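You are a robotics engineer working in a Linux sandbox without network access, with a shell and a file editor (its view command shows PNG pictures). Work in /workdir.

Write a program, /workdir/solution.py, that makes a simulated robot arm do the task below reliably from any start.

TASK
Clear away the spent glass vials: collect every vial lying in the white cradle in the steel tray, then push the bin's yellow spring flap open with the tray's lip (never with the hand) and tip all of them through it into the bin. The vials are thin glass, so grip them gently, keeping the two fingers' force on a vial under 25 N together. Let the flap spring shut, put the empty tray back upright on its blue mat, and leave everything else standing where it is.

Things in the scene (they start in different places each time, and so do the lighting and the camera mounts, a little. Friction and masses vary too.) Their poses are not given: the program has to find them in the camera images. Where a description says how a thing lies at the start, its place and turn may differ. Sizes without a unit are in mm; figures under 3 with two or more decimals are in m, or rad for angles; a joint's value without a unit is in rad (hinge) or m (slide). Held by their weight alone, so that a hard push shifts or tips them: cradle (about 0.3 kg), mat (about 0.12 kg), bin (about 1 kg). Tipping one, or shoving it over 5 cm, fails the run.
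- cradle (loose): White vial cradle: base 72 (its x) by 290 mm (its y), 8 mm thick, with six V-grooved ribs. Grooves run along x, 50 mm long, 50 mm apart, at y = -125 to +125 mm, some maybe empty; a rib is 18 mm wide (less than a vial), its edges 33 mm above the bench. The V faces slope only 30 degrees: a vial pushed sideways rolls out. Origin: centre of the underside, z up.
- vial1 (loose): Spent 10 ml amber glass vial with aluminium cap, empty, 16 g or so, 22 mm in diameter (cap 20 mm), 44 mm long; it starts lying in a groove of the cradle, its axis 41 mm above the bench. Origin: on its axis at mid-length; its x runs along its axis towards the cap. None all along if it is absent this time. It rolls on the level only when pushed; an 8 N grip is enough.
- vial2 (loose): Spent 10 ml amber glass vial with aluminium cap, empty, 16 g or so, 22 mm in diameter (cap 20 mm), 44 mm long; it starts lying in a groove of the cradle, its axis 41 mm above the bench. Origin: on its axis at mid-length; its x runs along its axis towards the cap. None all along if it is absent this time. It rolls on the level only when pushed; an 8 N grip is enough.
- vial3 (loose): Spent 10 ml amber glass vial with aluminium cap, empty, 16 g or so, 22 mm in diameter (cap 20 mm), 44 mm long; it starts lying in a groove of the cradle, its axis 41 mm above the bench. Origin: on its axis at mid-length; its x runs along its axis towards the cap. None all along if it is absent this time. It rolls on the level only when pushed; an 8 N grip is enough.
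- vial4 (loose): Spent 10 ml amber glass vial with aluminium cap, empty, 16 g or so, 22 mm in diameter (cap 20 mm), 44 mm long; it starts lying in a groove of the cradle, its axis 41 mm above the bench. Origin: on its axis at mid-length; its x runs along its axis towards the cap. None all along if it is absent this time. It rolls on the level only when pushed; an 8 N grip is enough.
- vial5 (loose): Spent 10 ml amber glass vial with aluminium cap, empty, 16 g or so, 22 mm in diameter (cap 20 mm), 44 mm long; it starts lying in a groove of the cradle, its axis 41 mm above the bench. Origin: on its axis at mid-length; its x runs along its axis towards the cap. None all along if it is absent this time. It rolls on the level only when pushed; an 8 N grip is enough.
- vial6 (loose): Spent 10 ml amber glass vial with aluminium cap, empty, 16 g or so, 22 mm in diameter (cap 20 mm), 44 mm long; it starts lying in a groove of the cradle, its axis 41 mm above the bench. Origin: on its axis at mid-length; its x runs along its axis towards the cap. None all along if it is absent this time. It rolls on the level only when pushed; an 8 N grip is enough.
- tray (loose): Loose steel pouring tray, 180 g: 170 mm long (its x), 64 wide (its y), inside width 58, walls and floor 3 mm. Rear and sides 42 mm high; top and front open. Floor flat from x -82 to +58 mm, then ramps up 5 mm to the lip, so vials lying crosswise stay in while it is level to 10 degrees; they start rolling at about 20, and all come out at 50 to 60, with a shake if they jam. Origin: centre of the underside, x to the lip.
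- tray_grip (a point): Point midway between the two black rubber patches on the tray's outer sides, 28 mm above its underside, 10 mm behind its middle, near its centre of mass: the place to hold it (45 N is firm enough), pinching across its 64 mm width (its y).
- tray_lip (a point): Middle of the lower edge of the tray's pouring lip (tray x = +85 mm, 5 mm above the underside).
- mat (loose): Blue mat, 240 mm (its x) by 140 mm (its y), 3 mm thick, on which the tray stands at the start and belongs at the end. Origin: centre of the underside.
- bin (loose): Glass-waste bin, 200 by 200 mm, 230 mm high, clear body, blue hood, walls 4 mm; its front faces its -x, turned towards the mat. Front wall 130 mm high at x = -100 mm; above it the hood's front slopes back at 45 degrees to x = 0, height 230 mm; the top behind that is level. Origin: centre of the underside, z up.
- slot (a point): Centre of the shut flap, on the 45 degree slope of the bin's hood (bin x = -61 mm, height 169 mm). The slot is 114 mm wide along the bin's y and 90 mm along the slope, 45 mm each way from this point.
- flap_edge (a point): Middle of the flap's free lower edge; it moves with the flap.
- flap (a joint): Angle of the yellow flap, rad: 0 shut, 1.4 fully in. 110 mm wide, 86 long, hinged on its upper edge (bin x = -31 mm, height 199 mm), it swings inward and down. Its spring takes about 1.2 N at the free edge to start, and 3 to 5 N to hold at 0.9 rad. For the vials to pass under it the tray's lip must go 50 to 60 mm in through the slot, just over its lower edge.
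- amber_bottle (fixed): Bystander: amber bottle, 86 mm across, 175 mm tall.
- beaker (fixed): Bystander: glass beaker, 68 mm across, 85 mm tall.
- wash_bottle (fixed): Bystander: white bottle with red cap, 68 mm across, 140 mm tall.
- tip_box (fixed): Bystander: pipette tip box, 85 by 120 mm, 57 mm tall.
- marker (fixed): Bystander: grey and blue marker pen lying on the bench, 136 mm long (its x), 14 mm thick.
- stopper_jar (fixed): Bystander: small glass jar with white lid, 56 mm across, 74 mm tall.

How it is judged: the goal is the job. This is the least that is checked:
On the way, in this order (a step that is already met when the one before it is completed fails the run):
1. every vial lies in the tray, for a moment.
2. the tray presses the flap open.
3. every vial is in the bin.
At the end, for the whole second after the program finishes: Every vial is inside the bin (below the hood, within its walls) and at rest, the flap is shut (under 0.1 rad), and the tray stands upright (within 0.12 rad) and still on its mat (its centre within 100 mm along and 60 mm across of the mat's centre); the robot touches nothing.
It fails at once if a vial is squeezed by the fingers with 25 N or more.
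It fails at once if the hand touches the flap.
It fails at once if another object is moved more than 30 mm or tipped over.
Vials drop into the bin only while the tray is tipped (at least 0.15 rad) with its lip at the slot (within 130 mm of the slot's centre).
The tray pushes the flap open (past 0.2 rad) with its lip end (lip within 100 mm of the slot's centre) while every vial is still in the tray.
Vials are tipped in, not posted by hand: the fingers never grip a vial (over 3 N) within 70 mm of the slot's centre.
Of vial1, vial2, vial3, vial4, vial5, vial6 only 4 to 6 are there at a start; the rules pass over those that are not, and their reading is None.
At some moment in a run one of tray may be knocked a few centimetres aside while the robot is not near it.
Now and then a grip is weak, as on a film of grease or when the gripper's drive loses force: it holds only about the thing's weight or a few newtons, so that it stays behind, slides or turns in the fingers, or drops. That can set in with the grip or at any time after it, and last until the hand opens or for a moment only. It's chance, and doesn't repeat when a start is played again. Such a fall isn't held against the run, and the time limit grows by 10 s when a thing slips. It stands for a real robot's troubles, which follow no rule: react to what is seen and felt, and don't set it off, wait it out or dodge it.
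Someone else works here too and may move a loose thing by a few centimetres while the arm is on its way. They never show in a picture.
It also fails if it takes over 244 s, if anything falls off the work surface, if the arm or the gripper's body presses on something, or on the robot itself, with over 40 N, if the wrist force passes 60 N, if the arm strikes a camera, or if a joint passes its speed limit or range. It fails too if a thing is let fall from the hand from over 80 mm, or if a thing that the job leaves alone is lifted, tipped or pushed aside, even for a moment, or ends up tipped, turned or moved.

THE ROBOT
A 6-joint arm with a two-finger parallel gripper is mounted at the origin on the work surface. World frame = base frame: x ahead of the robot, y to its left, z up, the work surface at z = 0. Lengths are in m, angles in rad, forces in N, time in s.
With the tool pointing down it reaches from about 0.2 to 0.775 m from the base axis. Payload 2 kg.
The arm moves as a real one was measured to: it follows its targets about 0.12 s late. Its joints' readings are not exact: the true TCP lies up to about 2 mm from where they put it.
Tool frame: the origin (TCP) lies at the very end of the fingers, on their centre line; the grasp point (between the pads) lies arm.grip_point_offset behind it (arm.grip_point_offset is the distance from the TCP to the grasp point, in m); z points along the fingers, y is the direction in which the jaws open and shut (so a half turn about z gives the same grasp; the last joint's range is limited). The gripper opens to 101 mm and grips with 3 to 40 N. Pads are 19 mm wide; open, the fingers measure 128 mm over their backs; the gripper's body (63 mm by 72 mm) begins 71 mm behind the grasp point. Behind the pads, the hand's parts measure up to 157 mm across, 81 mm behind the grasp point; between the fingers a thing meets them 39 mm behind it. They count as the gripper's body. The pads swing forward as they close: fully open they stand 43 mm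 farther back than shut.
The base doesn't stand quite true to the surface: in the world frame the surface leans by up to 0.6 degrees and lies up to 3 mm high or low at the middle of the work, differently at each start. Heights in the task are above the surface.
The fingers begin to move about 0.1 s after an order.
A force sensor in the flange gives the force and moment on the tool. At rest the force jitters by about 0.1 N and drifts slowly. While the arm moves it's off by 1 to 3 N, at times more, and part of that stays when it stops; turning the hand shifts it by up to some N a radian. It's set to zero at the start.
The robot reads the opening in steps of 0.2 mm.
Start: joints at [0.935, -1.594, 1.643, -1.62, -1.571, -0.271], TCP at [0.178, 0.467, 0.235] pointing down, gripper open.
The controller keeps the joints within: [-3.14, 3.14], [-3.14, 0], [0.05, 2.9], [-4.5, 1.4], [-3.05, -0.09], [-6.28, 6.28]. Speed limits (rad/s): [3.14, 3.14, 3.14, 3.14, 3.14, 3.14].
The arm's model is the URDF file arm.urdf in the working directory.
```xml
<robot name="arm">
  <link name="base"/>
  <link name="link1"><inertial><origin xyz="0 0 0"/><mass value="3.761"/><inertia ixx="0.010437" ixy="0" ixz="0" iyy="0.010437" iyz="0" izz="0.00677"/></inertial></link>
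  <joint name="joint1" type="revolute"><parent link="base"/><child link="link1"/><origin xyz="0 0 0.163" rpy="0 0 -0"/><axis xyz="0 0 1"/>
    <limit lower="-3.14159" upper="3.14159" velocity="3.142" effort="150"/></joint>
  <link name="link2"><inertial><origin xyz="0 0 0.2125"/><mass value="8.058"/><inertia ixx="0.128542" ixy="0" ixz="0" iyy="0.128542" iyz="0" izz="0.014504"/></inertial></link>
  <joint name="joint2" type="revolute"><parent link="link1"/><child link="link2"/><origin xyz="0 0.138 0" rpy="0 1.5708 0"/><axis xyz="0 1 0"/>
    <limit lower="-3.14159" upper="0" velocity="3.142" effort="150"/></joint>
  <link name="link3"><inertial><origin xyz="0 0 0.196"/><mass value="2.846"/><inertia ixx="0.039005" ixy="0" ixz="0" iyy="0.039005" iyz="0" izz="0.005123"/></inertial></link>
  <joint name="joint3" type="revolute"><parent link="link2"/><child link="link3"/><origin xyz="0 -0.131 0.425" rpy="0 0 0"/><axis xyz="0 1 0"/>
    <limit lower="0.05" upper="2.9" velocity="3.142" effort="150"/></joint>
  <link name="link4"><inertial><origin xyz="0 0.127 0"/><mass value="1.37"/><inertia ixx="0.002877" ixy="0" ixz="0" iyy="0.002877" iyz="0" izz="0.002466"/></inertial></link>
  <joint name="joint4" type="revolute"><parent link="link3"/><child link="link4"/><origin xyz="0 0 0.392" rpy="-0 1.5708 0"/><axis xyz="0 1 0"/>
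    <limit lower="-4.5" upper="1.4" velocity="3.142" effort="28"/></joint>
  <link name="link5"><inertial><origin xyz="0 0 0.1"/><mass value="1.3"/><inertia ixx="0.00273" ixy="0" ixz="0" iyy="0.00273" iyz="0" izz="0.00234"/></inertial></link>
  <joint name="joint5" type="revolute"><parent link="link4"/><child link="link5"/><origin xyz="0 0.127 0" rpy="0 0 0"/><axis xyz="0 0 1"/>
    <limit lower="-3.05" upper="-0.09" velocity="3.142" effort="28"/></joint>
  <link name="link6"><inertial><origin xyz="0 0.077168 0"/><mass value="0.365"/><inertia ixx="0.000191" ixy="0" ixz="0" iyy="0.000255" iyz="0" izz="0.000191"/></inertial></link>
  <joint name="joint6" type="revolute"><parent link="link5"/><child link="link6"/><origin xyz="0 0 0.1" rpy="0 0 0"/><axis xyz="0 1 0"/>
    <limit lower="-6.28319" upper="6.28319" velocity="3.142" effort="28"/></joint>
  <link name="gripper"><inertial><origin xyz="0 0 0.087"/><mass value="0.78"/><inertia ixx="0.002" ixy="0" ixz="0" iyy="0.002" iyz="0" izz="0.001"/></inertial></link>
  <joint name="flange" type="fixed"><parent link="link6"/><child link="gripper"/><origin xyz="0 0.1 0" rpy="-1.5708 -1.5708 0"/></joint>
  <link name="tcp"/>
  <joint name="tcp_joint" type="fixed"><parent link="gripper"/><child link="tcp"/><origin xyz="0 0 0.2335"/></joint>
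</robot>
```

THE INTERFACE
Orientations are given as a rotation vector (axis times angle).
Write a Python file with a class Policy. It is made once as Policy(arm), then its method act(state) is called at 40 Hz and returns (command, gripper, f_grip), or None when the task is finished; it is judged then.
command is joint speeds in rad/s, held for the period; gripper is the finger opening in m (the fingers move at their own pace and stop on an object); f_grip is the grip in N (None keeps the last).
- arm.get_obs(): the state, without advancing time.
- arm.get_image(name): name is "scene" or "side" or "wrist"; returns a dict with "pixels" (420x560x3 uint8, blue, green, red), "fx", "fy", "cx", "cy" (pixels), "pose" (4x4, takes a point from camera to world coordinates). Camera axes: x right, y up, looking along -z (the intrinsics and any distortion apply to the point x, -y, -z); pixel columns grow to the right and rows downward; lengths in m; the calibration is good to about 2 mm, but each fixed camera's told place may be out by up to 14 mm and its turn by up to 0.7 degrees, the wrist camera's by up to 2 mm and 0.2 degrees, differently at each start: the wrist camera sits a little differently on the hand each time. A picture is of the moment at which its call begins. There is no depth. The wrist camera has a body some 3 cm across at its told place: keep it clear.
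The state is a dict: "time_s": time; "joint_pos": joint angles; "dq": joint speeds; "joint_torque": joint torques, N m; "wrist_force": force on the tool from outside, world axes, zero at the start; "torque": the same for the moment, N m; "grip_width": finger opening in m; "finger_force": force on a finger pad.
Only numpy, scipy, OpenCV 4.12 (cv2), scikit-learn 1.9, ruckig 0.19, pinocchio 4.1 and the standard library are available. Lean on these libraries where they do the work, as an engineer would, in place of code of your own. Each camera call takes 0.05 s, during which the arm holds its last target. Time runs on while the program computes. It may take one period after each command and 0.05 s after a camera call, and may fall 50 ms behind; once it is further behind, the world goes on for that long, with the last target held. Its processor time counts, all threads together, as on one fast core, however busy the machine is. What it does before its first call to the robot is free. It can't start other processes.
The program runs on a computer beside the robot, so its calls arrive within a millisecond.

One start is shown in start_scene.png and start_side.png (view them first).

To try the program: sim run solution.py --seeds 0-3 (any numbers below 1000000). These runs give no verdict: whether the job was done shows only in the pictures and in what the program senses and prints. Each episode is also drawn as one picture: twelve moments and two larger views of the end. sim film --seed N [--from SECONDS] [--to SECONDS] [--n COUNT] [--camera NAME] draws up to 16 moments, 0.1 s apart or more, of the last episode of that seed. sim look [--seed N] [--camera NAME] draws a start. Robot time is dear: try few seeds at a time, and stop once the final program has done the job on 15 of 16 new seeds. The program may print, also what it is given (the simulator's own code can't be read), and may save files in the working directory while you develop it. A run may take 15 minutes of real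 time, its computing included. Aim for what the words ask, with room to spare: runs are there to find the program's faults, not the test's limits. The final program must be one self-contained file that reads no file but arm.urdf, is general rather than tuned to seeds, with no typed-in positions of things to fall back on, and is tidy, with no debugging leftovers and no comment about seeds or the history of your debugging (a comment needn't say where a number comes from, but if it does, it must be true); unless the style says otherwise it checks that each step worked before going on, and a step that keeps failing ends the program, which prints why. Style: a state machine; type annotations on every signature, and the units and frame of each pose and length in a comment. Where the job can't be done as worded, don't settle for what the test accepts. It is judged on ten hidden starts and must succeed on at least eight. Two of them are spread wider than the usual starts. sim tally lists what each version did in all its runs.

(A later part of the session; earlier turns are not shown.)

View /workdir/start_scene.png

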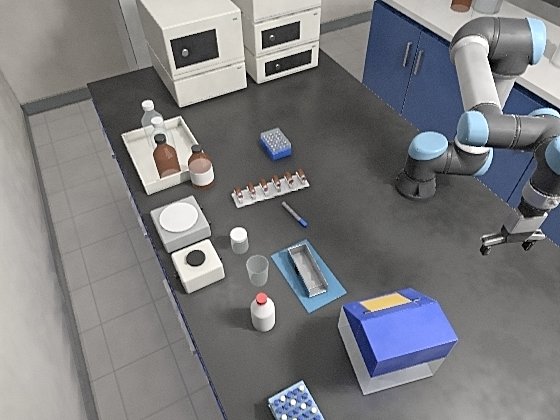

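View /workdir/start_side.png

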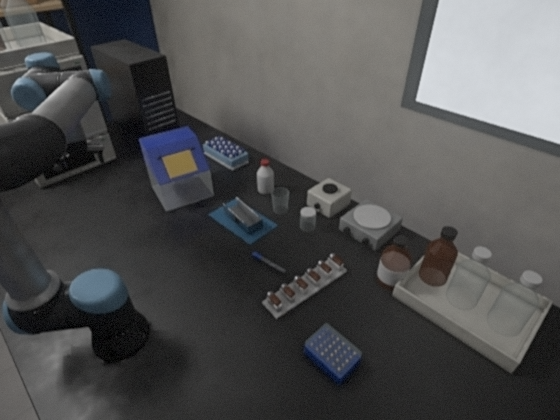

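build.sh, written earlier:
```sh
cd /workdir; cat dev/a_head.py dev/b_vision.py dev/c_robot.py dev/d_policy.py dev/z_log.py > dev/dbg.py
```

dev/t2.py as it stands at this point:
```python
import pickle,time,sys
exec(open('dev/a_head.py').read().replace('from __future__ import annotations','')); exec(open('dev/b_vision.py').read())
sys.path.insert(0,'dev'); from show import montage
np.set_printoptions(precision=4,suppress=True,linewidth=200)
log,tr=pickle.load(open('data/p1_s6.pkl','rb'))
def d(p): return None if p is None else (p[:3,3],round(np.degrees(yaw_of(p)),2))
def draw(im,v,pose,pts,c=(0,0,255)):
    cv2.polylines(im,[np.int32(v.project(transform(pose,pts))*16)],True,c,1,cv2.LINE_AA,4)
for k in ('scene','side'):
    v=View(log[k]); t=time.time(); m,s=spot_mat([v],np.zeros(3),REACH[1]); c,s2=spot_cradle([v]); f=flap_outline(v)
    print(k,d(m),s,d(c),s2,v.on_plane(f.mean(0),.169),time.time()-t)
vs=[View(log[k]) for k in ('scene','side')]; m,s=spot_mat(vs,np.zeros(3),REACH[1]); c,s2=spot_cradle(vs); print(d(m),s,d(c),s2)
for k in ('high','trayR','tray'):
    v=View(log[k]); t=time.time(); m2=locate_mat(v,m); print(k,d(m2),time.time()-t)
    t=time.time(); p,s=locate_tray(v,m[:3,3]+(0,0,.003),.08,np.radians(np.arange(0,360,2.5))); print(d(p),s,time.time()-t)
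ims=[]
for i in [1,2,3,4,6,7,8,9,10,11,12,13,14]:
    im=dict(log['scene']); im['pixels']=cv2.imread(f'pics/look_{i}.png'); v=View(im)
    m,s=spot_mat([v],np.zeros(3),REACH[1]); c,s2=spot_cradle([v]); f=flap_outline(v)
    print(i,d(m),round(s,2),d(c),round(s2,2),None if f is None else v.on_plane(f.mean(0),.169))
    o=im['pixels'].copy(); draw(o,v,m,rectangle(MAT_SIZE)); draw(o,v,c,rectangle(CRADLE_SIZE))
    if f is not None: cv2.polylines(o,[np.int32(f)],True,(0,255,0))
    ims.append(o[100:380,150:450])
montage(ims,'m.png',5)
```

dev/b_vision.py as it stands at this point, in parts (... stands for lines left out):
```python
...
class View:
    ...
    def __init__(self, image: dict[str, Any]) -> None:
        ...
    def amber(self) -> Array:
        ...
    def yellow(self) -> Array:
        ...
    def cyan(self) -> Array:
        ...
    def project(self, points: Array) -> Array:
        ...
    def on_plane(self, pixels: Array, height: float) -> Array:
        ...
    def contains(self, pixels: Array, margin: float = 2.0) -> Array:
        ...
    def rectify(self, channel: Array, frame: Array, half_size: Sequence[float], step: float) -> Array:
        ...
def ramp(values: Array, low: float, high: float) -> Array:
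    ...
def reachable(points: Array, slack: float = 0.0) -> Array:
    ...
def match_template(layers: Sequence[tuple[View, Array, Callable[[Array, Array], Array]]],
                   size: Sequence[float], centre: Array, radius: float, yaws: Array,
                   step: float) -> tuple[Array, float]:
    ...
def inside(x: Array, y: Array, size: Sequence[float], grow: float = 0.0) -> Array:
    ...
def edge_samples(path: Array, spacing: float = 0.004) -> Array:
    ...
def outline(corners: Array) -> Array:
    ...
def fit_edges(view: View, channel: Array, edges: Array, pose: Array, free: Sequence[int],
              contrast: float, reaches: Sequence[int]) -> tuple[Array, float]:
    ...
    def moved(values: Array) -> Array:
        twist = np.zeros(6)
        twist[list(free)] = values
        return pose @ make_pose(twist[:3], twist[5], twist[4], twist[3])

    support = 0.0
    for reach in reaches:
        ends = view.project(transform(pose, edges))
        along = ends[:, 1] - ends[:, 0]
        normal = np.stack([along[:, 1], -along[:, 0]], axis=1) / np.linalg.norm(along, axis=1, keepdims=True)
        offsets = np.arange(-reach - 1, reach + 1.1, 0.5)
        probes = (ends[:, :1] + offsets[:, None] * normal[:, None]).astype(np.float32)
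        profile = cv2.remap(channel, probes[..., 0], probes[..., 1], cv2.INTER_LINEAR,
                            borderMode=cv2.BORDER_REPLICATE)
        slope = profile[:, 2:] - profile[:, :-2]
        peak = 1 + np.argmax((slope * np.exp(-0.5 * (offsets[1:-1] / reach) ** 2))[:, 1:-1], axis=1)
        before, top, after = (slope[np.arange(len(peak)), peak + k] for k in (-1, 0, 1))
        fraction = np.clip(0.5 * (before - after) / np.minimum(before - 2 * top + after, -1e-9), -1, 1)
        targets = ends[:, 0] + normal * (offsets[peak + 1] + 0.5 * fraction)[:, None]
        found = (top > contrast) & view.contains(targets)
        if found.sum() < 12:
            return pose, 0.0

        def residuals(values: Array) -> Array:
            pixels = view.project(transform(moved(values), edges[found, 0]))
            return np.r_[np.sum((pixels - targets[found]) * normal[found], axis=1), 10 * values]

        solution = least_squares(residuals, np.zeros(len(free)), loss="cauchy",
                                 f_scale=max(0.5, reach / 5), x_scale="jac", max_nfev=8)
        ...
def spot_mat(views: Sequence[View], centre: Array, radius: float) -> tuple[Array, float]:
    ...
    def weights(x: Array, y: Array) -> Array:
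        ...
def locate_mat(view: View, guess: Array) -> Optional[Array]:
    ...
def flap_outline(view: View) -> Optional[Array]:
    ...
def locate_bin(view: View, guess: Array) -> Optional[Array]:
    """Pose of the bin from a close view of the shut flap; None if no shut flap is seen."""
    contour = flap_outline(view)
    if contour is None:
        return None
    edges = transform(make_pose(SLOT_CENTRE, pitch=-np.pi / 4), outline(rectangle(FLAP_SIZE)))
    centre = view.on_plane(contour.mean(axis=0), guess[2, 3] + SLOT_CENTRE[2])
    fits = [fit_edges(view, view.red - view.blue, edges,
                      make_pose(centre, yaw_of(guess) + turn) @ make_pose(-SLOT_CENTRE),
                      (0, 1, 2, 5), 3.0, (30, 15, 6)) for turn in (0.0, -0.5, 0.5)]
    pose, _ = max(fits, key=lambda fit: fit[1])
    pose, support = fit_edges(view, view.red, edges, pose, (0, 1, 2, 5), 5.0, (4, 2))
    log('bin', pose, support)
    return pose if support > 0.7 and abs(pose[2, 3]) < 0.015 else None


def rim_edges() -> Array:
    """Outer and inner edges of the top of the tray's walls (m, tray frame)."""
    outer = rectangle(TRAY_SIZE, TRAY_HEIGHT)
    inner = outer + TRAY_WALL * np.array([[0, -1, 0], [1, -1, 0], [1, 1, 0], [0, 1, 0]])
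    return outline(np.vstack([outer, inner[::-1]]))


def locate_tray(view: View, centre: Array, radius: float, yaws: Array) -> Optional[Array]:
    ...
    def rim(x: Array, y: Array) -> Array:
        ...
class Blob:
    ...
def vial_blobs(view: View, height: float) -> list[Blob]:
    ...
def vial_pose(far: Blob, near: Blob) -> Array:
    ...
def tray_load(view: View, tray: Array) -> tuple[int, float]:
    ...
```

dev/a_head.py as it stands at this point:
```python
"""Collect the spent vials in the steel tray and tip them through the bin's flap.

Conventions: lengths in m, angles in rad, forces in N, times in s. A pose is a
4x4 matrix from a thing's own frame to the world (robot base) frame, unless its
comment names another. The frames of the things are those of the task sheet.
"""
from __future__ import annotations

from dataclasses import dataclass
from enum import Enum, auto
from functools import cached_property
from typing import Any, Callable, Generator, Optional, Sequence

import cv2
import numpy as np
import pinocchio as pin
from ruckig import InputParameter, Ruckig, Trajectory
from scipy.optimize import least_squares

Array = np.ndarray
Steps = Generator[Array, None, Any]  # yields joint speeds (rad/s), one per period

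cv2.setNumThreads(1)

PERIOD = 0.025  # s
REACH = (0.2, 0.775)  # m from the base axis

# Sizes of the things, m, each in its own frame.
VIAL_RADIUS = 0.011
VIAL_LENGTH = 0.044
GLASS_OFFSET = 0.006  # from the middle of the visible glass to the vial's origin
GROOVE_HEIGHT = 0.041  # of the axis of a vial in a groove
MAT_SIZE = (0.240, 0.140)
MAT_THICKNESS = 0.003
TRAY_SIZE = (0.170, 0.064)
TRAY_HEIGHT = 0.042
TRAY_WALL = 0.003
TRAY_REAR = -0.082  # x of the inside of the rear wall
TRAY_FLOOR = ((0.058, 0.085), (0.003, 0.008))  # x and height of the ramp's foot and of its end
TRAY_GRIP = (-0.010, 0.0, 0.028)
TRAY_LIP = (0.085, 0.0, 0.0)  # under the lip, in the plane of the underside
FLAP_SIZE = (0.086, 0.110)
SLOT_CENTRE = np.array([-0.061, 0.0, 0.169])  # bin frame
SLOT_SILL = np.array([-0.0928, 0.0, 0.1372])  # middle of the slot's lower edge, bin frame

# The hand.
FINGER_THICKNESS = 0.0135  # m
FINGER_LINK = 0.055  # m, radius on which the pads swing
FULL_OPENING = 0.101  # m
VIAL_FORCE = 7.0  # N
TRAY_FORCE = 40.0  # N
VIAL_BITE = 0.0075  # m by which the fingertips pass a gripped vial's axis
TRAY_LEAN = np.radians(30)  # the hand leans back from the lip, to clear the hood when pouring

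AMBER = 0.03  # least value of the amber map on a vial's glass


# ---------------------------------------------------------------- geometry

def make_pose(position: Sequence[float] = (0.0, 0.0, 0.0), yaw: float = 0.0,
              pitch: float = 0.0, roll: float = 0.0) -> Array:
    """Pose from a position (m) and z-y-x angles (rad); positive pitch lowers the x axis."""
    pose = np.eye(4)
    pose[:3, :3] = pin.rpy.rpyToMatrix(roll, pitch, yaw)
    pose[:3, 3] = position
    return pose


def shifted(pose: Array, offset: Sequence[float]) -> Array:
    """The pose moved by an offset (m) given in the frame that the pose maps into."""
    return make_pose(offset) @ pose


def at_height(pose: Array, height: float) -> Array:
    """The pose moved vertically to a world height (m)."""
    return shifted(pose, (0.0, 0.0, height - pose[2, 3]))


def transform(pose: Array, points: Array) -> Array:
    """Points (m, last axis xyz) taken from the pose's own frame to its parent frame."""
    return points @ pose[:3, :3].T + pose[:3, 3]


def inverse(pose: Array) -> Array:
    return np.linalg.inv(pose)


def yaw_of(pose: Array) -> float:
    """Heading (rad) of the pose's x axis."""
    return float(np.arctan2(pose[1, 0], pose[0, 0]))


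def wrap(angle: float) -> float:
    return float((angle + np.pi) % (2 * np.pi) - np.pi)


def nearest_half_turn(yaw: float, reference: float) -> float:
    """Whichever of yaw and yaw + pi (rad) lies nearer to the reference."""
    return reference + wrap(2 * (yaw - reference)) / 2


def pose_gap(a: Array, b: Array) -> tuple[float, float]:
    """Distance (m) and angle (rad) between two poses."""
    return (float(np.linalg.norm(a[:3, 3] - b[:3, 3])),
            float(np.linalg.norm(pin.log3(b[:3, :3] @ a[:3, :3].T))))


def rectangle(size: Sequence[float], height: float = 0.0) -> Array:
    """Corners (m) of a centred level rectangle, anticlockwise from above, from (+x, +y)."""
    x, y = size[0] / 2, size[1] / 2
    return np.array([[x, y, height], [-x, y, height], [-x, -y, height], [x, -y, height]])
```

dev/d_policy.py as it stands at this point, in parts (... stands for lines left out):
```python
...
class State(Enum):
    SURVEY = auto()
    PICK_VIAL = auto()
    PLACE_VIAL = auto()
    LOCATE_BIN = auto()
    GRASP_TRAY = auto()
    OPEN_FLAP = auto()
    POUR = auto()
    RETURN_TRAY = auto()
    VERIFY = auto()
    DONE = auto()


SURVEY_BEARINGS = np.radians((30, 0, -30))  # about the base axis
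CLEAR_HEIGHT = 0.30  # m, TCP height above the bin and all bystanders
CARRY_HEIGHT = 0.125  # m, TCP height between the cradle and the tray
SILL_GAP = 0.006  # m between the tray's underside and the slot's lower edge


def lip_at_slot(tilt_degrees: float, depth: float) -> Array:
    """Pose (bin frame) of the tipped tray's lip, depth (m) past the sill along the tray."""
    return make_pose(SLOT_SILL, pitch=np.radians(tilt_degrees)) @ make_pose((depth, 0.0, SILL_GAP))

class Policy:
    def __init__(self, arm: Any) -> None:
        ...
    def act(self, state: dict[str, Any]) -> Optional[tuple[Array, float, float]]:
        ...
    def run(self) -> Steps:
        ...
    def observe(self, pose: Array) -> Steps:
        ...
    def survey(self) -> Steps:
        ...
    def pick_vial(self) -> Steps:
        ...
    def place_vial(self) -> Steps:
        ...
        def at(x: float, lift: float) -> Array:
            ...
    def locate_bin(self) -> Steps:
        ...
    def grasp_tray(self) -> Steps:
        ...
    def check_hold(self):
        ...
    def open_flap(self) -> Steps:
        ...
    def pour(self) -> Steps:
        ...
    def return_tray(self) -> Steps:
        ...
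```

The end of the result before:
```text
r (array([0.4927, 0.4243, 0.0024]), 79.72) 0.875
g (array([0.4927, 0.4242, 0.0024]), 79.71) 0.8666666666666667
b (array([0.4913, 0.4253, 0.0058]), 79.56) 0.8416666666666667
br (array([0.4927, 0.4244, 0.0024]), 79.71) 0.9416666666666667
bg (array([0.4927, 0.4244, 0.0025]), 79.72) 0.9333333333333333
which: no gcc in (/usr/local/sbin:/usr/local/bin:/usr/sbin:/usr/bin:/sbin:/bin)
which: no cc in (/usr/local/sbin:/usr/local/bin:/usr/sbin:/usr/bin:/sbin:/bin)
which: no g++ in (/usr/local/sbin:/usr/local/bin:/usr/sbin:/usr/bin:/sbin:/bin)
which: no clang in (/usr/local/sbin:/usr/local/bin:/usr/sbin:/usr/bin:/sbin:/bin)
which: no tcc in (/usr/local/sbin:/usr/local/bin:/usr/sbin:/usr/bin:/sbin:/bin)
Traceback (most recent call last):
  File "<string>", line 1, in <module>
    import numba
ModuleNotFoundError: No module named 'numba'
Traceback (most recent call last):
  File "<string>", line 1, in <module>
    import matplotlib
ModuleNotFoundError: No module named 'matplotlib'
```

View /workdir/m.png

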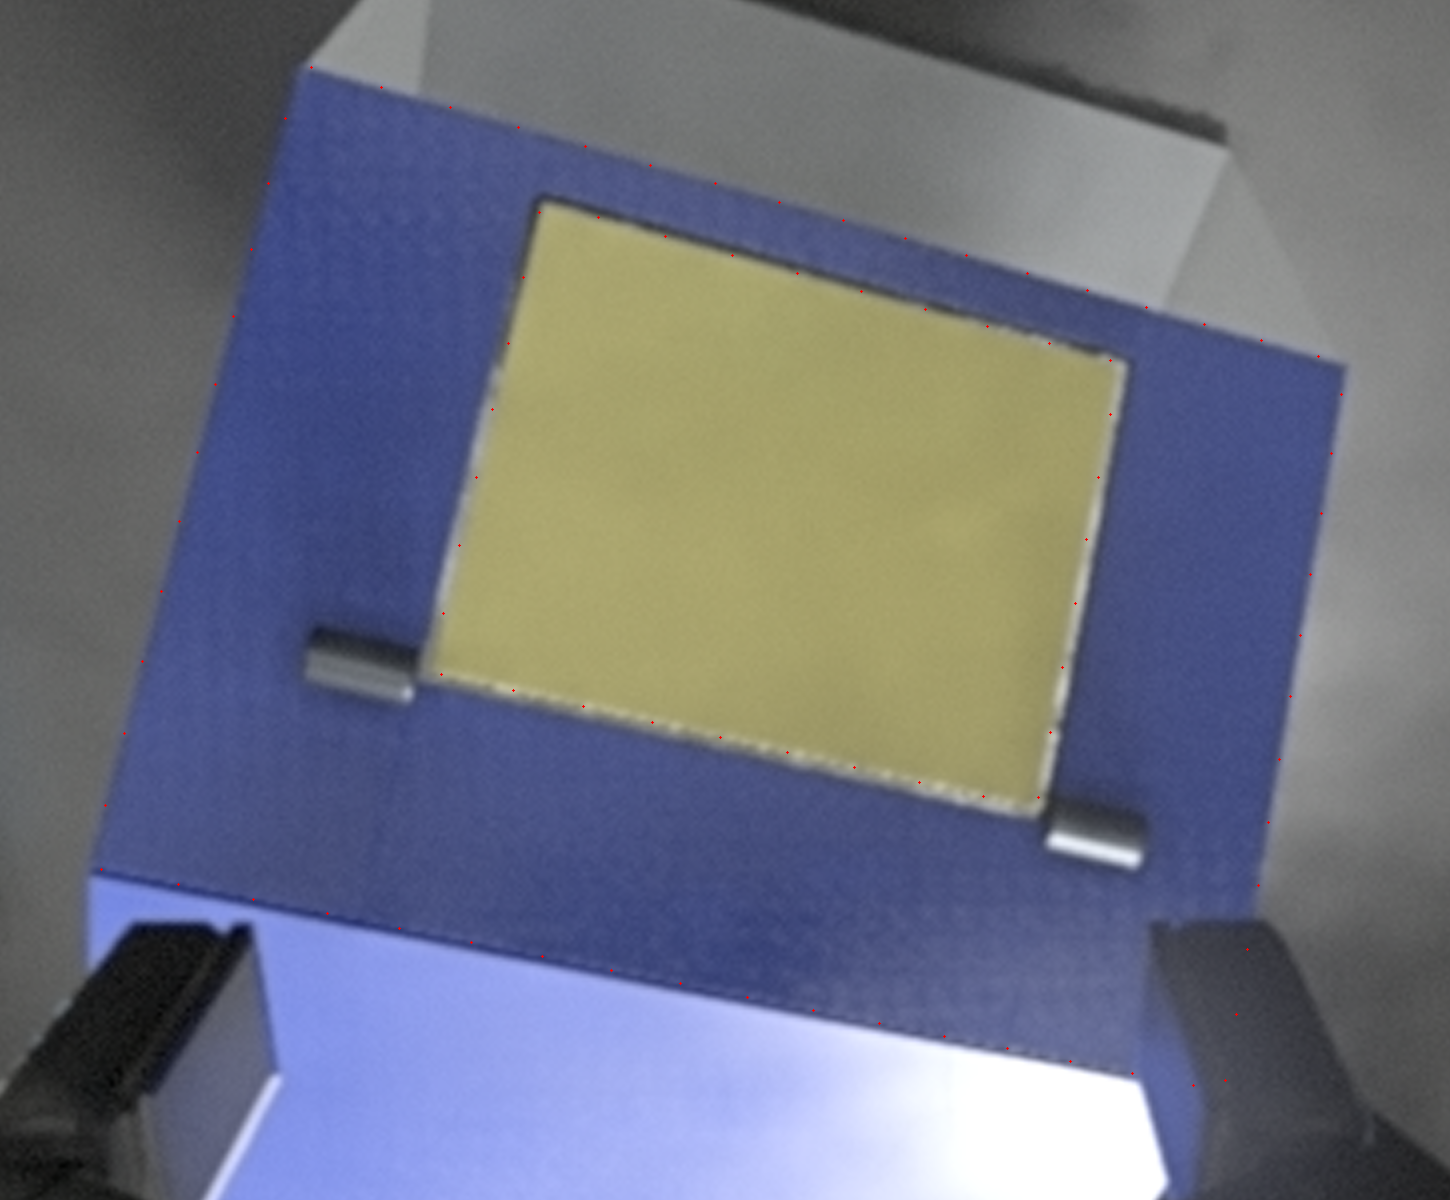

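```bash
cd /workdir; cat > dev/dem.py <<'E'
import numpy as np, cv2
from multiprocessing import Pool
E=np.array([-92.8,137.2])*1e-3; H=np.array([-31,199])*1e-3; R=.011; M=.016; I=.7*M*R*R; TH=.0015
def W(th,s,c=3,up=0,fw=0):
    t=np.radians(th); p=E+s*1e-3*np.array([np.cos(t),-np.sin(t)])+c*1e-3*np.array([np.sin(t),np.cos(t)])+[fw*1e-3,up*1e-3]; return np.r_[p,t]
def track(wps,dt,T):
    out=[];p=wps[0][0]
    for q,d in wps[1:]:
        u=np.arange(1,int(d/dt)+1)/int(d/dt); u=u*u*(3-2*u); out.append(p+u[:,None]*(q-p)); p=q
    o=np.vstack(out); n=int(T/dt)+2
    return np.vstack([o,np.repeat(o[-1:],max(0,n-len(o)),0)])[:n]
def cx(a): return a[...,0]+1j*a[...,1]
def flapreq(P):
    o=P[...,0]+1j*P[...,1]; d=np.exp(-1j*P[...,2]); best=np.zeros(o.shape); lev=np.ones(o.shape)
    for z in (.005,.008,.042):
        r=o+1j*z*d-cx(H); l=np.abs(r); a=np.angle(r/np.exp(-.75j*np.pi))+np.arcsin(np.minimum(TH/l,1))
        if z==.042:
            over=l>.086; w=(cx(H)-o)/d  # tip rides on wall top
            tip=(w.real+np.sqrt(np.maximum(.086**2-(w.imag-.042)**2,0))+.042j)*d+o-cx(H)
            a=np.where(over,np.angle(tip/np.exp(-.75j*np.pi))+.017,a); l=np.minimum(l,.086)
        m=a>best; best=np.where(m,a,best); lev=np.where(m,l,lev)
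    return best,lev
def simulate(wps,seed=0,B=24,frames=None):
    rng=np.random.default_rng(seed); dt=2e-4; T=sum(d for _,d in wps[1:])+.01
    P=track(wps,dt,T); req,lev=flapreq(P)
    mu=np.linspace(.3,1.0,B)[:,None]; nv=6-np.arange(B)%3//2*1-(np.arange(B)%6==5)
    err=(rng.normal(0,.0012,B)+1j*rng.normal(0,.0012,B))
    Pb=np.stack([P[::10,None,0]+err.real,P[::10,None,1]+err.imag,P[::10,None,2]+0*err.real],-1); reqb,_=flapreq(Pb)
    x0=-.071+.0222*np.arange(6)+np.zeros((B,1)); x0[np.arange(B),nv-1]+=.016; x0[:,:4]+=rng.uniform(0,.0001,(B,4))
    o=cx(P[0])+err[:,None]; d=np.exp(-1j*P[0,2]); p=o+(x0-.085+.014j)*d
    p[np.arange(6)>=nv[:,None]]=np.nan; p=np.where(np.isnan(p),-1j*(1+np.arange(6)),p)
    v=np.zeros((B,6),complex); w=np.zeros((B,6)); phi=np.zeros(B); pd=np.zeros(B); K=3000.;C=3.;KT=2000.
    ii,jj=np.triu_indices(6,1); S=np.zeros((15,6)); S[np.arange(15),ii]=1; S[np.arange(15),jj]=-1
    sv=np.zeros((B,15)); ss=np.zeros((4,B,6)); A=np.array([-.167+.003j,-.027+.003j,-.167+.003j])[:,None,None]; Bq=np.array([-.027+.003j,.008j,-.167+.042j])[:,None,None]
    def force(pen,vrel,n,spin,s):
        on=pen>0; vn=(vrel/n); N=np.maximum(K*pen-C*vn.real,0)*on; vt=vn.imag-spin
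        s+=vt*dt*KT; lim=mu*N; np.clip(s,-lim,lim,out=s); f=-np.clip(s+.5*vt,-lim,lim); return (N+1j*f)*n,f,N
    snaps=[]; out=np.zeros((B,6),bool)
    for k in range(len(P)-2):
        o=cx(P[k])+err[:,None]; d=np.exp(-1j*P[k,2]); vo=(cx(P[k+1])-cx(P[k]))/dt; om=-(P[k+1,2]-P[k,2])/dt
        a=np.empty((4,B,6),complex); b=np.empty((4,B,6),complex); a[:3]=o+A*d; b[:3]=o+Bq*d
        fd=np.exp(1j*(phi-.75*np.pi))[:,None]; a[3]=cx(H); b[3]=cx(H)+.086*fd
        u=np.clip(((p-a)/(b-a)).real,0,1); q=a+u*(b-a); r=p-q; l=np.abs(r); n=r/l; pen=R-l; pen[3]+=TH
        vs=vo+1j*om*(q-o); vs[3]=1j*pd[:,None]*(q[3]-cx(H))
        F,f,N=force(pen,v-vs,n,w*R,ss); tq=-(f*R).sum(0)-(N.sum(0)*.0002*np.tanh(w*2)); Ft=F.sum(0)
        tf=-((np.conj(q[3]-cx(H))*F[3]).imag).sum(1)
        r=p[:,ii]-p[:,jj]; l=np.abs(r)+1e-9; F,f,N=force(2*R-l,v[:,ii]-v[:,jj],r/l,(w[:,ii]+w[:,jj])*R,sv)
        Ft+=F@S; tq+=-(f*R)@np.abs(S)
        live=p.imag>.04
        v=(v+dt*(Ft/M-9.81j))*live; w+=dt*tq/I; p=p+dt*v
        p=np.where(live,p,p.real-1j*(1+np.arange(6)))
        pd+=dt*(tf-.1-.28*phi-.005*pd)/1e-4; phi=phi+dt*pd
        k0=min(k//10,len(reqb)-2); rq=reqb[k0]+(reqb[k0+1]-reqb[k0])*(k%10)/10; m=phi<rq; pd=np.where(m,(reqb[k0+1]-reqb[k0])/dt/10,pd); phi=np.maximum(phi,rq)
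        if k%int(.1/dt)==0: snaps.append((p.copy(),phi.copy(),P[k],err))
    left=(p.imag>.04).sum(1); spilt=((p.imag<.04)&(p.real<-.096)).sum(1)
    Fn=(.1+.37*req)/lev*(req>0); Fx=Fn*np.cos(req-np.pi/4)
    return left,spilt,Fx,P,snaps,req
def picture(snaps,b,path,every=3):
    ims=[]
    for p,phi,P,err in snaps[::every][:24]:
        im=np.full((260,300,3),255,np.uint8); f=lambda z:(int((z.real+.22)*1200),int((.27-z.imag)*1200))
        o=cx(P)+err[b]; d=np.exp(-1j*P[2])
        cv2.polylines(im,[np.array([f(o+z*d) for z in (-.167+.042j,-.167+.003j,-.027+.003j,.008j,.042j)])],True,(90,90,90))
        cv2.line(im,f(cx(H)),f(cx(H)+.086*np.exp(1j*(phi[b]-.75*np.pi))),(0,180,220),3); cv2.polylines(im,[np.array([f(z) for z in (-.1,-.1+.13j,cx(E))])],False,(200,0,0),2)
        for z in p[b]: cv2.circle(im,f(z),13,(0,60,160),1)
        ims.append(im)
    while len(ims)%6: ims.append(ims[0]*0)
    cv2.imwrite(path,np.vstack([np.hstack(ims[i:i+6]) for i in range(0,len(ims),6)]))
def job(a):
    n,w=a; left,spilt,Fx,P,snaps,req=simulate(w); th=np.degrees(P[:,2])
    picture(snaps,12,f'dev/dem_{n}.png',2)
    return f"{n:10s} left {''.join(map(str,left))} spilt {spilt.sum()} Fx(<25) {Fx[th<25].max():.1f} (25-40) {Fx[(th>=25)&(th<40)].max(initial=0):.1f} (>40) {Fx[th>=40].max(initial=0):.1f} phi_end {req[-1]:.2f}"
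def run(paths):
    with Pool(4) as p:
        for r in p.imap(job,paths.items()): print(r,flush=True)
E
cat > dev/dem1.py <<'E'
from dem import *
def P(*a): return [(W(0,5),0),(W(0,38),.7)]+list(a)+[(a[-1][0],1.0)]
run({
'seed0':P((W(20,29,10),.7),(W(36,29,10),.6),(W(52,34,10),.6),(W(54,55,10),.6)),
'low':P((W(20,29),.7),(W(36,29),.6),(W(52,34),.6),(W(54,55),.6)),
'lowup':P((W(20,29),.7),(W(36,29),.6),(W(52,34),.6),(W(54,55),.6),(W(54,55,up=12),.4)),
'deep':P((W(20,29),.7),(W(36,29),.6),(W(52,34),.6),(W(52,68),.6)),
'steep':P((W(20,27),.7),(W(45,17),.7),(W(68,17),.8)),
'steepdeep':P((W(20,27),.7),(W(45,17),.7),(W(65,17),.7),(W(65,40),.5)),
'direct':P((W(52,60),1.2)),
'directfast':P((W(52,60),.5)),
'mid':P((W(20,40),.5),(W(38,65),.7),(W(52,65),.5)),
'piv55':[(W(0,5),0),(W(0,55),.9),(W(27,55),.7),(W(55,55),.7),(W(55,55),1.)],
'shallowdeep':P((W(18,30),.6),(W(30,45),.5),(W(36,72),.7)),
'early':P((W(25,22),.6),(W(50,15),.6),(W(55,62),.4)),
})
E
export OMP_NUM_THREADS=1; cd /workdir; time PYTHONPATH=dev python3 dev/dem1.py
```

```text
Traceback (most recent call last):
  File "/workdir/dev/dem1.py", line 1, in <module>
    from dem import *
  File "/workdir/dev/dem.py", line 1, in <module>
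    import numpy as np, cv2
ModuleNotFoundError: No module named 'cv2'

real	0m0.250s
user	0m0.182s
sys	0m0.045s
```

```bash
cd /workdir; echo $PYTHONPATH; export OMP_NUM_THREADS=1; time python3 dev/dem1.py
```

```text
seed0      left 065664665664665664665664 spilt 0 Fx(<25) 7.0 (25-40) 8.6 (>40) 8.4 phi_end 0.97
low        left 665664665664665664665664 spilt 0 Fx(<25) 5.7 (25-40) 6.7 (>40) 6.7 phi_end 0.89
lowup      left 665664665664665664665664 spilt 0 Fx(<25) 5.7 (25-40) 6.7 (>40) 6.7 phi_end 0.91
deep       left 665664665664665664665664 spilt 0 Fx(<25) 5.7 (25-40) 6.7 (>40) 6.7 phi_end 0.96
steep      left 060664665664665664665664 spilt 0 Fx(<25) 3.9 (25-40) 5.2 (>40) 5.4 phi_end 0.59
steepdeep  left 060664665664665664665664 spilt 0 Fx(<25) 3.9 (25-40) 5.2 (>40) 5.4 phi_end 0.75
direct     left 000000660660005660665664 spilt 0 Fx(<25) 8.1 (25-40) 8.0 (>40) 6.6 phi_end 0.93
directfast left 000000000000000000000000 spilt 0 Fx(<25) 8.1 (25-40) 8.0 (>40) 6.6 phi_end 0.93
mid        left 000000000000000000000000 spilt 0 Fx(<25) 9.4 (25-40) 9.3 (>40) 6.6 phi_end 0.96
piv55      left 000000065660665664665660 spilt 0 Fx(<25) 15.7 (25-40) 10.1 (>40) 7.1 phi_end 0.89
shallowdeep left 000060665660665664665664 spilt 0 Fx(<25) 8.3 (25-40) 8.8 (>40) 0.0 phi_end 1.13
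early      left 065664665664665664665664 spilt 0 Fx(<25) 3.9 (25-40) 4.9 (>40) 5.9 phi_end 0.92

real	0m34.927s
user	2m10.328s
sys	0m0.350s
```

```bash
cd /workdir; python3 -c "
import cv2,numpy as np
cv2.imwrite('m.png',np.vstack([cv2.imread(f'dev/dem_{n}.png') for n in ('lowup','mid')]))"
```

View /workdir/m.png

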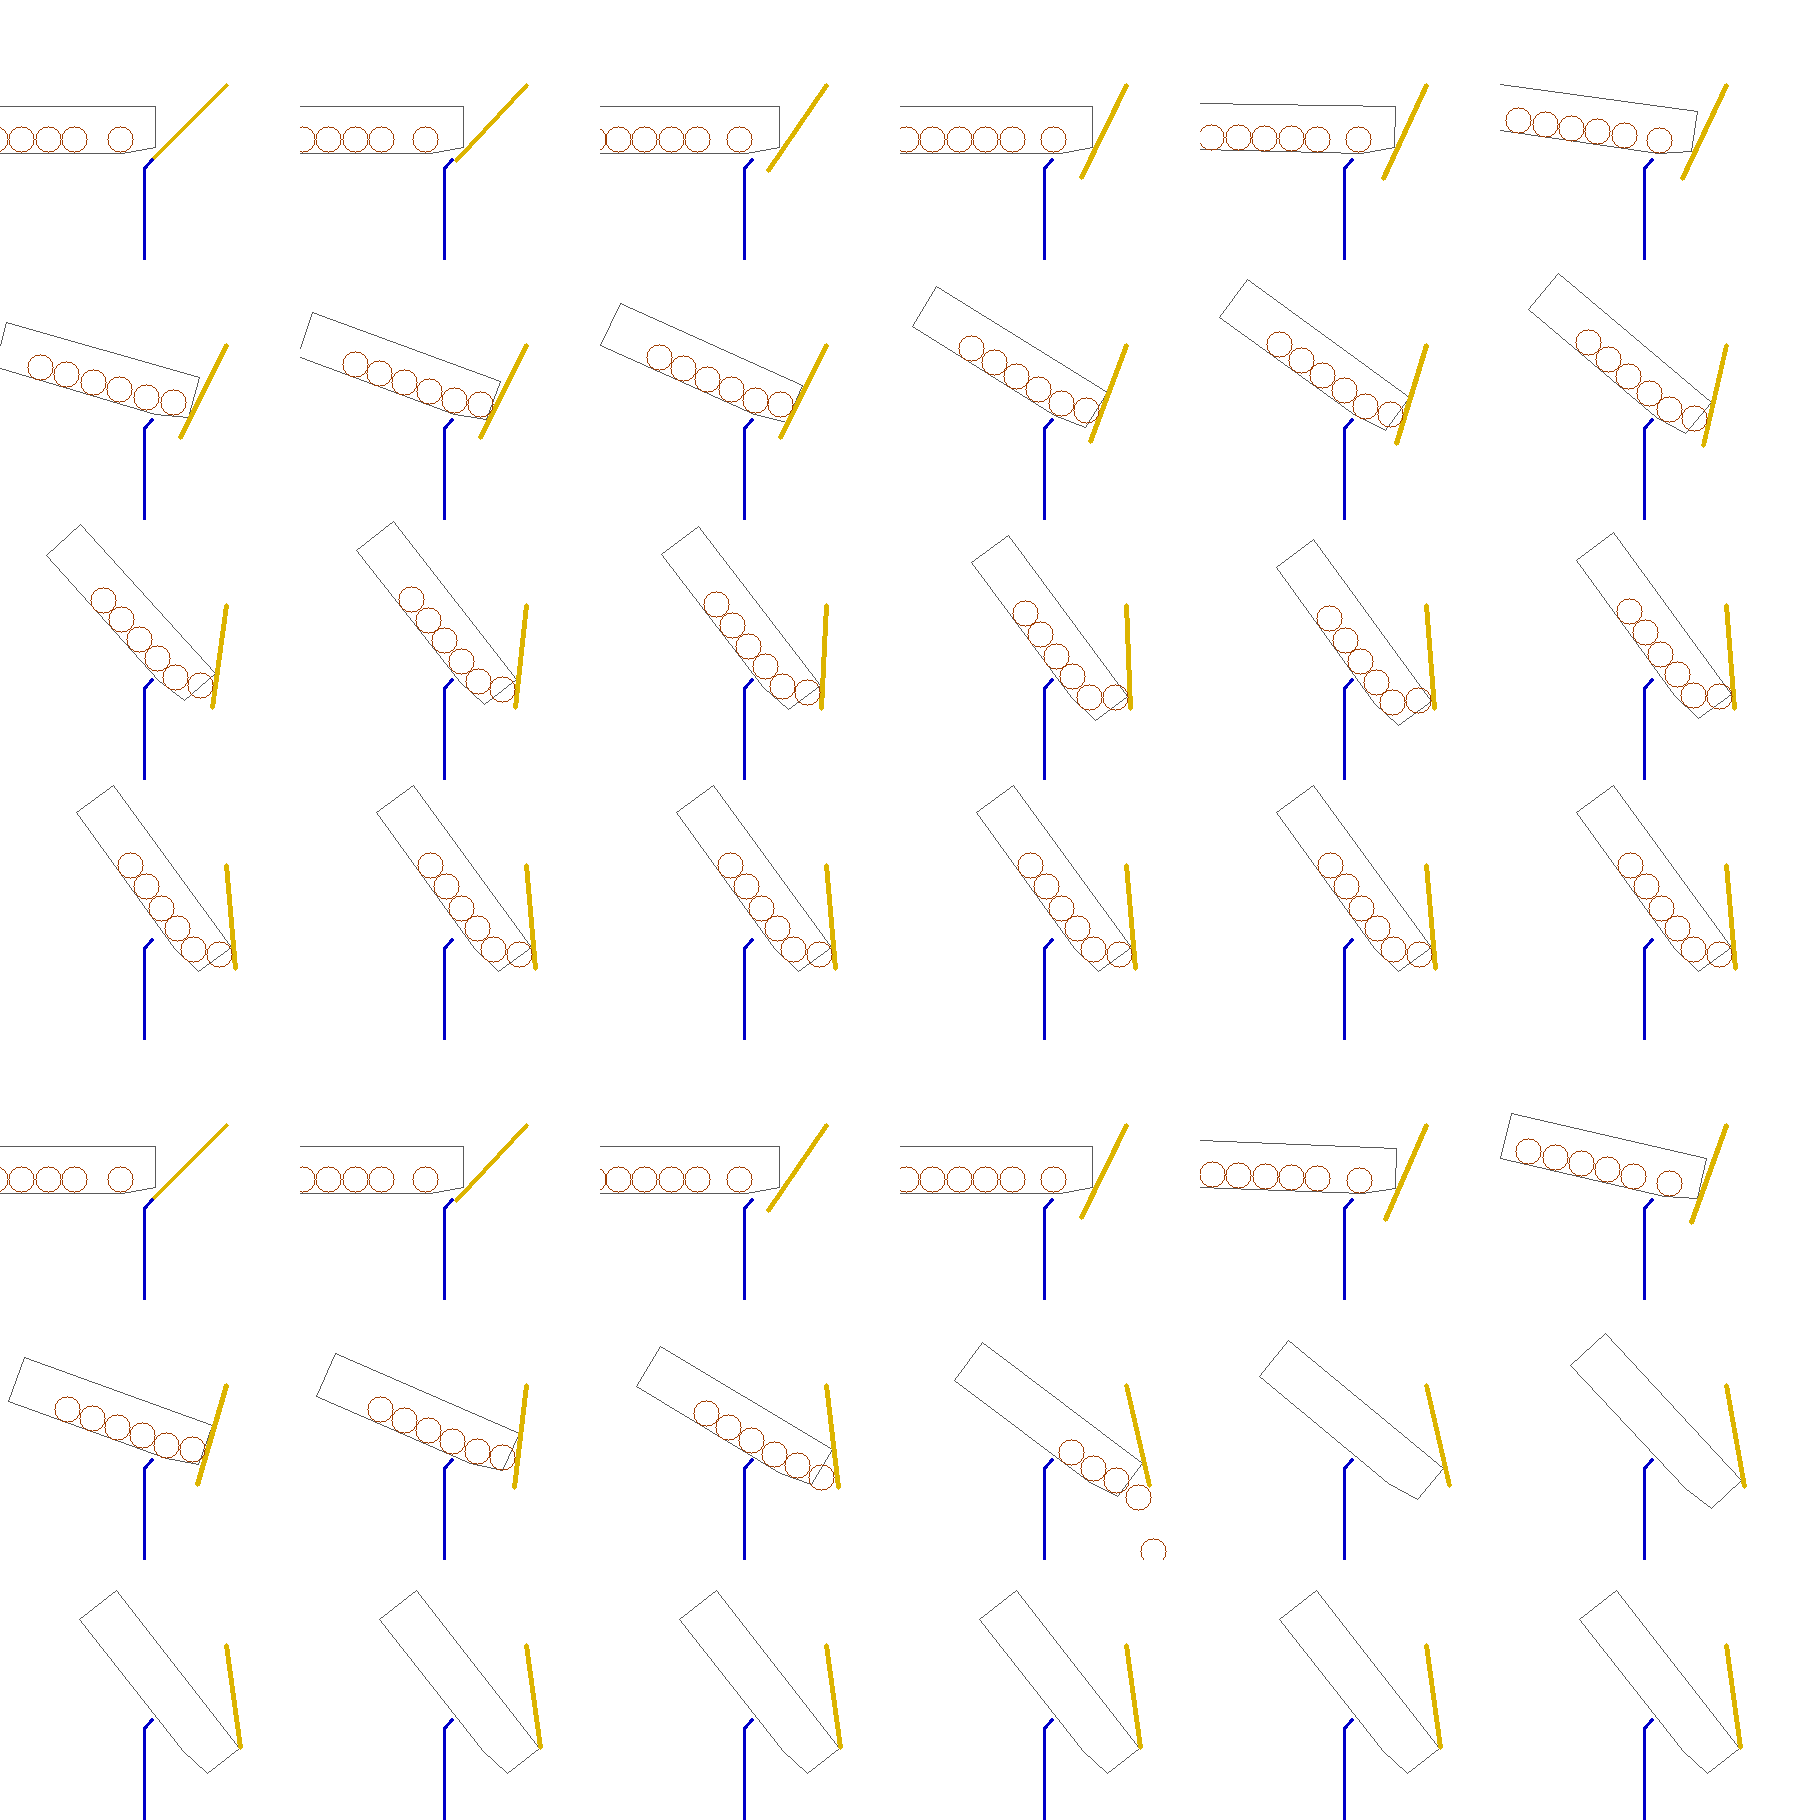

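```bash
cd /workdir; python3 - <<'E'
s=open('dev/b_vision.py').read()
s=s.replace('x_scale="jac", max_nfev=8)','x_scale=0.01, max_nfev=15)')
a=s.index('    edges = transform(make_pose(SLOT_CENTRE'); b=s.index('def rim_edges')
s=s[:a]+'''    flap = transform(make_pose(SLOT_CENTRE, pitch=-np.pi / 4), outline(rectangle(FLAP_SIZE)))
    centre = view.on_plane(contour.mean(axis=0), guess[2, 3] + SLOT_CENTRE[2])
    fits = [fit_edges(view, view.red - view.blue, flap,
                      make_pose(centre, yaw_of(guess) + turn) @ make_pose(-SLOT_CENTRE),
                      (0, 1, 5), 3.0, (30, 15, 6)) for turn in (0.0, -0.5, 0.5)]
    pose, _ = max(fits, key=lambda fit: fit[1])
    pose, support = fit_edges(view, view.blue - view.red, edge_samples(HOOD_FACE), pose,
                              (0, 1, 2, 5), 2.0, (12, 6, 3))
    log('bin', pose, support)
    return pose if support > 0.6 and abs(pose[2, 3]) < 0.015 else None


'''+s[b:]
open('dev/b_vision.py','w').write(s)
s=open('dev/a_head.py').read()
s=s.replace("SLOT_CENTRE =","HOOD_FACE = np.array([[0, 0.1, 0.23], [-0.1, 0.1, 0.13], [-0.1, -0.1, 0.13], [0, -0.1, 0.23]])  # its slope\nSLOT_CENTRE =")
open('dev/a_head.py','w').write(s)
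s=open('dev/d_policy.py').read()
s=s.replace("SILL_GAP = 0.006","SILL_GAP = 0.003")
open('dev/d_policy.py','w').write(s)
E
cat > dev/p2.py <<'E'
_sv=Policy.survey
def _s(self):
    yield from _sv(self); return State.LOCATE_BIN
Policy.survey=_s
def _of(self):
    robot=self.robot; lip=self.held@make_pose(TRAY_LIP); ready=self.bin@lip_at_slot(0,-.035)
    yield from robot.move(at_height(robot.tcp @ self.held, ready[2, 3]), 0.2, held=self.held)
    yield from robot.move(ready @ inverse(make_pose(TRAY_LIP)), 0.2, 1.2, held=self.held)
    def F():
        f=[]
        yield from robot.wait(.25)
        for _ in range(8):
            yield np.zeros(6); f.append(robot.state['wrist_force'])
        return self.bin[:3,:3].T@np.mean(f,0)
    f0=yield from F(); robot.look('scene')
    for s in (0.0,.02,.03,.04,.05,.057,.04,.02,-.02):
        yield from robot.move(self.bin@lip_at_slot(0,s),.04,held=lip)
        f=yield from F(); print(s,np.round(f-f0,1))
    robot.look('scene')
    yield from robot.move(self.bin@make_pose((-.115,0,.1)),.1,held=lip)
    yield from robot.move(self.bin@make_pose((-.115,0,.04)),.1,held=lip)
    f0=yield from F(); fs=[]
    yield from robot.move(self.bin@make_pose((-.085,0,.04)),.02,held=lip,watch=lambda: fs.append((self.bin[:3,:3].T@robot.force-f0)[0]))
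    print(np.round(fs[::4],1))
    return State.DONE
Policy.open_flap=_of
E
sh dev/build.sh; cat dev/dbg.py dev/p2.py > dev/probe2.py; sim run dev/probe2.py --seeds 0-3; for f in $(ls -t data/*.txt | head -4); do echo $f; grep -v -e blob -e septum $f | tail -n 36; done
```

```text
seed 0: ran (33.98 s, 0.23 s of it while the program computed)
  peaks (forces smoothed over 0.04 s; joint_speed as a share of its limit): {'wrist_N': 5.08, 'joint_speed': 0.56}
  printed:
    0.0 [-0.7  0.4 -0. ]
    0.02 [-1.5  0.1  1. ]
    0.03 [-2.2  0.1  0.7]
    0.04 [-2.5  0.2  0.5]
    0.05 [-2.7  0.4  0.7]
    0.057 [-3.1  0.5  0.8]
    0.04 [-1.2  0.1  1.2]
    0.02 [ 0.   0.5 -0.2]
    -0.02 [0.3 0.4 0.2]
    [ 0.1  0.  -0.2 -0.4  0.2  0.2 -0.4 -0.  -0.   0.1  0.2 -0.3  0.  -0.  -0.2 -0.3 -0.2 -0.  -0.5]
    saved 4390
seed 1: ran (34.67 s, 0.12 s of it while the program computed)
  peaks (forces smoothed over 0.04 s; joint_speed as a share of its limit): {'wrist_N': 6.9, 'joint_speed': 0.6}
  printed:
    0.0 [-0.5 -0.1  0. ]
    0.02 [-1.7  0.3  0.4]
    0.03 [-1.9  0.3  0.7]
    0.04 [-2.7  0.2  0.5]
    0.05 [-2.6  0.3  0.6]
    0.057 [-2.6  0.3  0.7]
    0.04 [-0.9 -0.3  1.5]
    0.02 [-0.4 -0.1  0.9]
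    -0.02 [ 0.6 -0.1 -0.2]
    [-0.2  0.1 -0.3 -0.4 -0.1 -0.1 -0.3 -0.6 -0.6  0.  -0.2 -0.4 -0.5 -0.  -0.2 -0.4 -3.3 -3.1 -3.1]
    saved 2573
seed 2: ran (37.23 s, 0.21 s of it while the program computed)
  peaks (forces smoothed over 0.04 s; joint_speed as a share of its limit): {'wrist_N': 4.42, 'joint_speed': 0.64}; upsets: ['bin was moved 19 mm at 26.7 s']
  printed:
    0.0 [-0.1 -0.1  0.2]
    0.02 [-1.6  0.2  1.1]
    0.03 [-2.   0.1  1.3]
    0.04 [-2.7 -0.1  0.8]
    0.05 [-2.8 -0.1  0.9]
    0.057 [-2.7  0.4  0.6]
    0.04 [-0.9 -0.1  1.6]
    0.02 [0.2 0.3 0.3]
    -0.02 [0.7 0.  0.1]
    [ 0.1  0.   0.1 -0.  -0.1  0.3  0.1 -0.3 -0.3  0.2 -0.1  0.1 -0.3  0.   0.1  0.1  0.3  0.2  0.2]
    saved 9457
seed 3: ran (36.98 s, 0.35 s of it while the program computed)
  peaks (forces smoothed over 0.04 s; joint_speed as a share of its limit): {'wrist_N': 5.81, 'joint_speed': 0.63}; upsets: ['bin was moved 25 mm at 8.0 s', 'tray knocked at 33.8 s']
  printed:
    0.0 [-0.   0.5  0.3]
    0.02 [0.  0.4 0.2]
    0.03 [0.3 0.4 0.1]
    0.04 [0.1 0.3 0. ]
    0.05 [0.2 0.2 0.2]
    0.057 [-0.1  0.3 -0. ]
    0.04 [0.4 0.4 0.2]
    0.02 [0.6 0.3 0.1]
    -0.02 [0.8 0.1 0.1]
    [ 0.   0.  -0.1 -0.3  0.   0.2  0.   0.4  0.1 -0.   0.3  0.1  0.3 -0.  -0.1  0.   0.3  0.  -0.1]
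    saved 0768
seed 0 drawn, picture: /workdir/pics/film_12_0.png
seed 1 drawn, picture: /workdir/pics/film_12_1.png
seed 2 drawn, picture: /workdir/pics/film_12_2.png
seed 3 drawn, picture: /workdir/pics/film_12_3.png
4 run
data/r_0768.txt
0.1 #0 == SURVEY
4.8 #5 spot [ 0.5358 -0.0872  0.    ]@84.0 2.1634
4.8 #5 binrough [0.5178 0.3689 0.    ]@92.3
6.4 #6 mat [ 0.538  -0.0861 -0.0022]@82.9 1.0000
6.4 #6 tray [ 0.5234 -0.0902  0.0008]@-96.3 0.9850 0.7218
6.4 #6 == LOCATE_BIN
8.5 #7 bin [0.5272 0.4031 0.0009]@75.6 0.9250
8.5 #8 == GRASP_TRAY
11.8 #9 tray [ 0.5236 -0.0891  0.0008]@-96.4 0.9800 0.5955
11.8 #9 load 0.0000 0 -0.0820
14.5 #9 grip 0.0634 45.7869
14.5 #10 hold [-0.0002  0.0014  0.0006] [-0.0001 -0.2928  0.4615] 0.4950 [-0.5494  0.1586  2.4853] 0.0634 45.7869
14.5 #10 load 0.0000 0 -0.0820
15.3 #11 hold [0.0017 0.0005 0.0002] [-0.011  -1.492   2.1082] 0.1900 [-0.3336 -0.2345 -2.2673] 0.0636 12.5618
15.3 #11 load 0.0000 0 -0.0820
15.3 #11 == OPEN_FLAP
data/r_9457.txt
0.1 #0 == SURVEY
4.8 #5 spot [ 0.4611 -0.0111  0.    ]@90.0 2.2079
4.8 #5 binrough [0.5645 0.3792 0.    ]@75.2
6.4 #6 mat [ 0.4608 -0.0064 -0.0007]@89.1 1.0000
6.4 #6 tray [ 0.4584 -0.0203  0.0023]@-89.0 1.0000 0.6854
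6.4 #6 == LOCATE_BIN
8.4 #7 bin [0.5396 0.3572 0.0047]@82.9 0.8667
8.4 #8 == GRASP_TRAY
12.0 #9 tray [ 0.461  -0.0198  0.0023]@-89.2 0.9250 0.5782
12.0 #9 load 0.0000 0 -0.0820
14.7 #9 grip 0.0634 44.9214
14.7 #10 hold [-0.0011  0.0015  0.0007] [0.0016 0.5563 0.5406] 0.4650 [0.7523 1.3324 3.7017] 0.0634 44.9214
14.7 #10 load 0.0000 0 -0.0820
15.5 #11 hold [-0.0006  0.0015  0.0006] [0.0022 0.4238 0.4327] 0.4550 [ 0.2506  1.2451 -1.8433] 0.0634 44.6618
15.5 #11 load 0.0000 0 -0.0820
15.5 #11 == OPEN_FLAP
data/r_2573.txt
0.1 #0 == SURVEY
4.8 #5 spot [ 0.5167 -0.0444  0.    ]@90.0 2.1727
4.8 #5 binrough [0.4688 0.4051 0.    ]@96.1
6.4 #6 mat [ 0.5192 -0.0419  0.0004]@92.0 1.0000
6.4 #6 tray [ 0.5046 -0.0569  0.0034]@88.6 1.0000 0.4789
6.4 #6 == LOCATE_BIN
8.3 #7 bin [0.4927 0.4244 0.0025]@79.7 0.9417
8.3 #8 == GRASP_TRAY
10.9 #9 tray [ 0.5053 -0.0574  0.0034]@88.6 1.0000 0.6386
10.9 #9 load 0.0000 0 -0.0820
13.6 #9 grip 0.0634 42.9059
13.6 #10 hold [-0.0005 -0.0004 -0.0005] [-0.0009  0.7197 -0.4025] 0.6050 [-7.7937  4.861   7.3886] 0.0634 42.9059
13.6 #10 load 0.0000 0 -0.0820
14.3 #11 hold [-0.0002 -0.0003 -0.0005] [-0.0009  0.5844 -0.3531] 0.6350 [-7.8887  5.2753 -1.1384] 0.0634 44.5637
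14.3 #11 load 0.0000 0 -0.0820
14.3 #11 == OPEN_FLAP
data/r_4390.txt
0.1 #0 == SURVEY
4.8 #5 spot [0.5722 0.1222 0.    ]@90.0 1.8892
4.8 #5 binrough [0.4121 0.422  0.    ]@118.1
6.8 #6 mat [0.5688 0.1255 0.004 ]@89.5 1.0000
6.8 #6 tray [0.5686 0.1192 0.007 ]@104.5 1.0000 0.7048
6.8 #6 == LOCATE_BIN
8.4 #7 bin [0.4585 0.4278 0.0086]@80.1 0.8500
8.4 #8 == GRASP_TRAY
10.7 #9 tray [0.5681 0.1204 0.007 ]@104.3 0.9650 0.6058
10.7 #9 load 0.0000 0 -0.0820
13.4 #9 grip 0.0634 44.3944
13.4 #10 hold [-0.0007  0.0016 -0.    ] [0.0003 0.1618 0.0242] 0.5000 [  1.9452 -14.0825   0.193 ] 0.0634 44.3944
13.4 #10 load 0.0000 0 -0.0820
14.1 #11 hold [-0.0007  0.0016  0.0001] [0.0007 0.0893 0.0197] 0.5000 [  1.3448 -13.5586  -6.3211] 0.0634 44.6491
14.1 #11 load 0.0000 0 -0.0820
14.1 #11 == OPEN_FLAP
```

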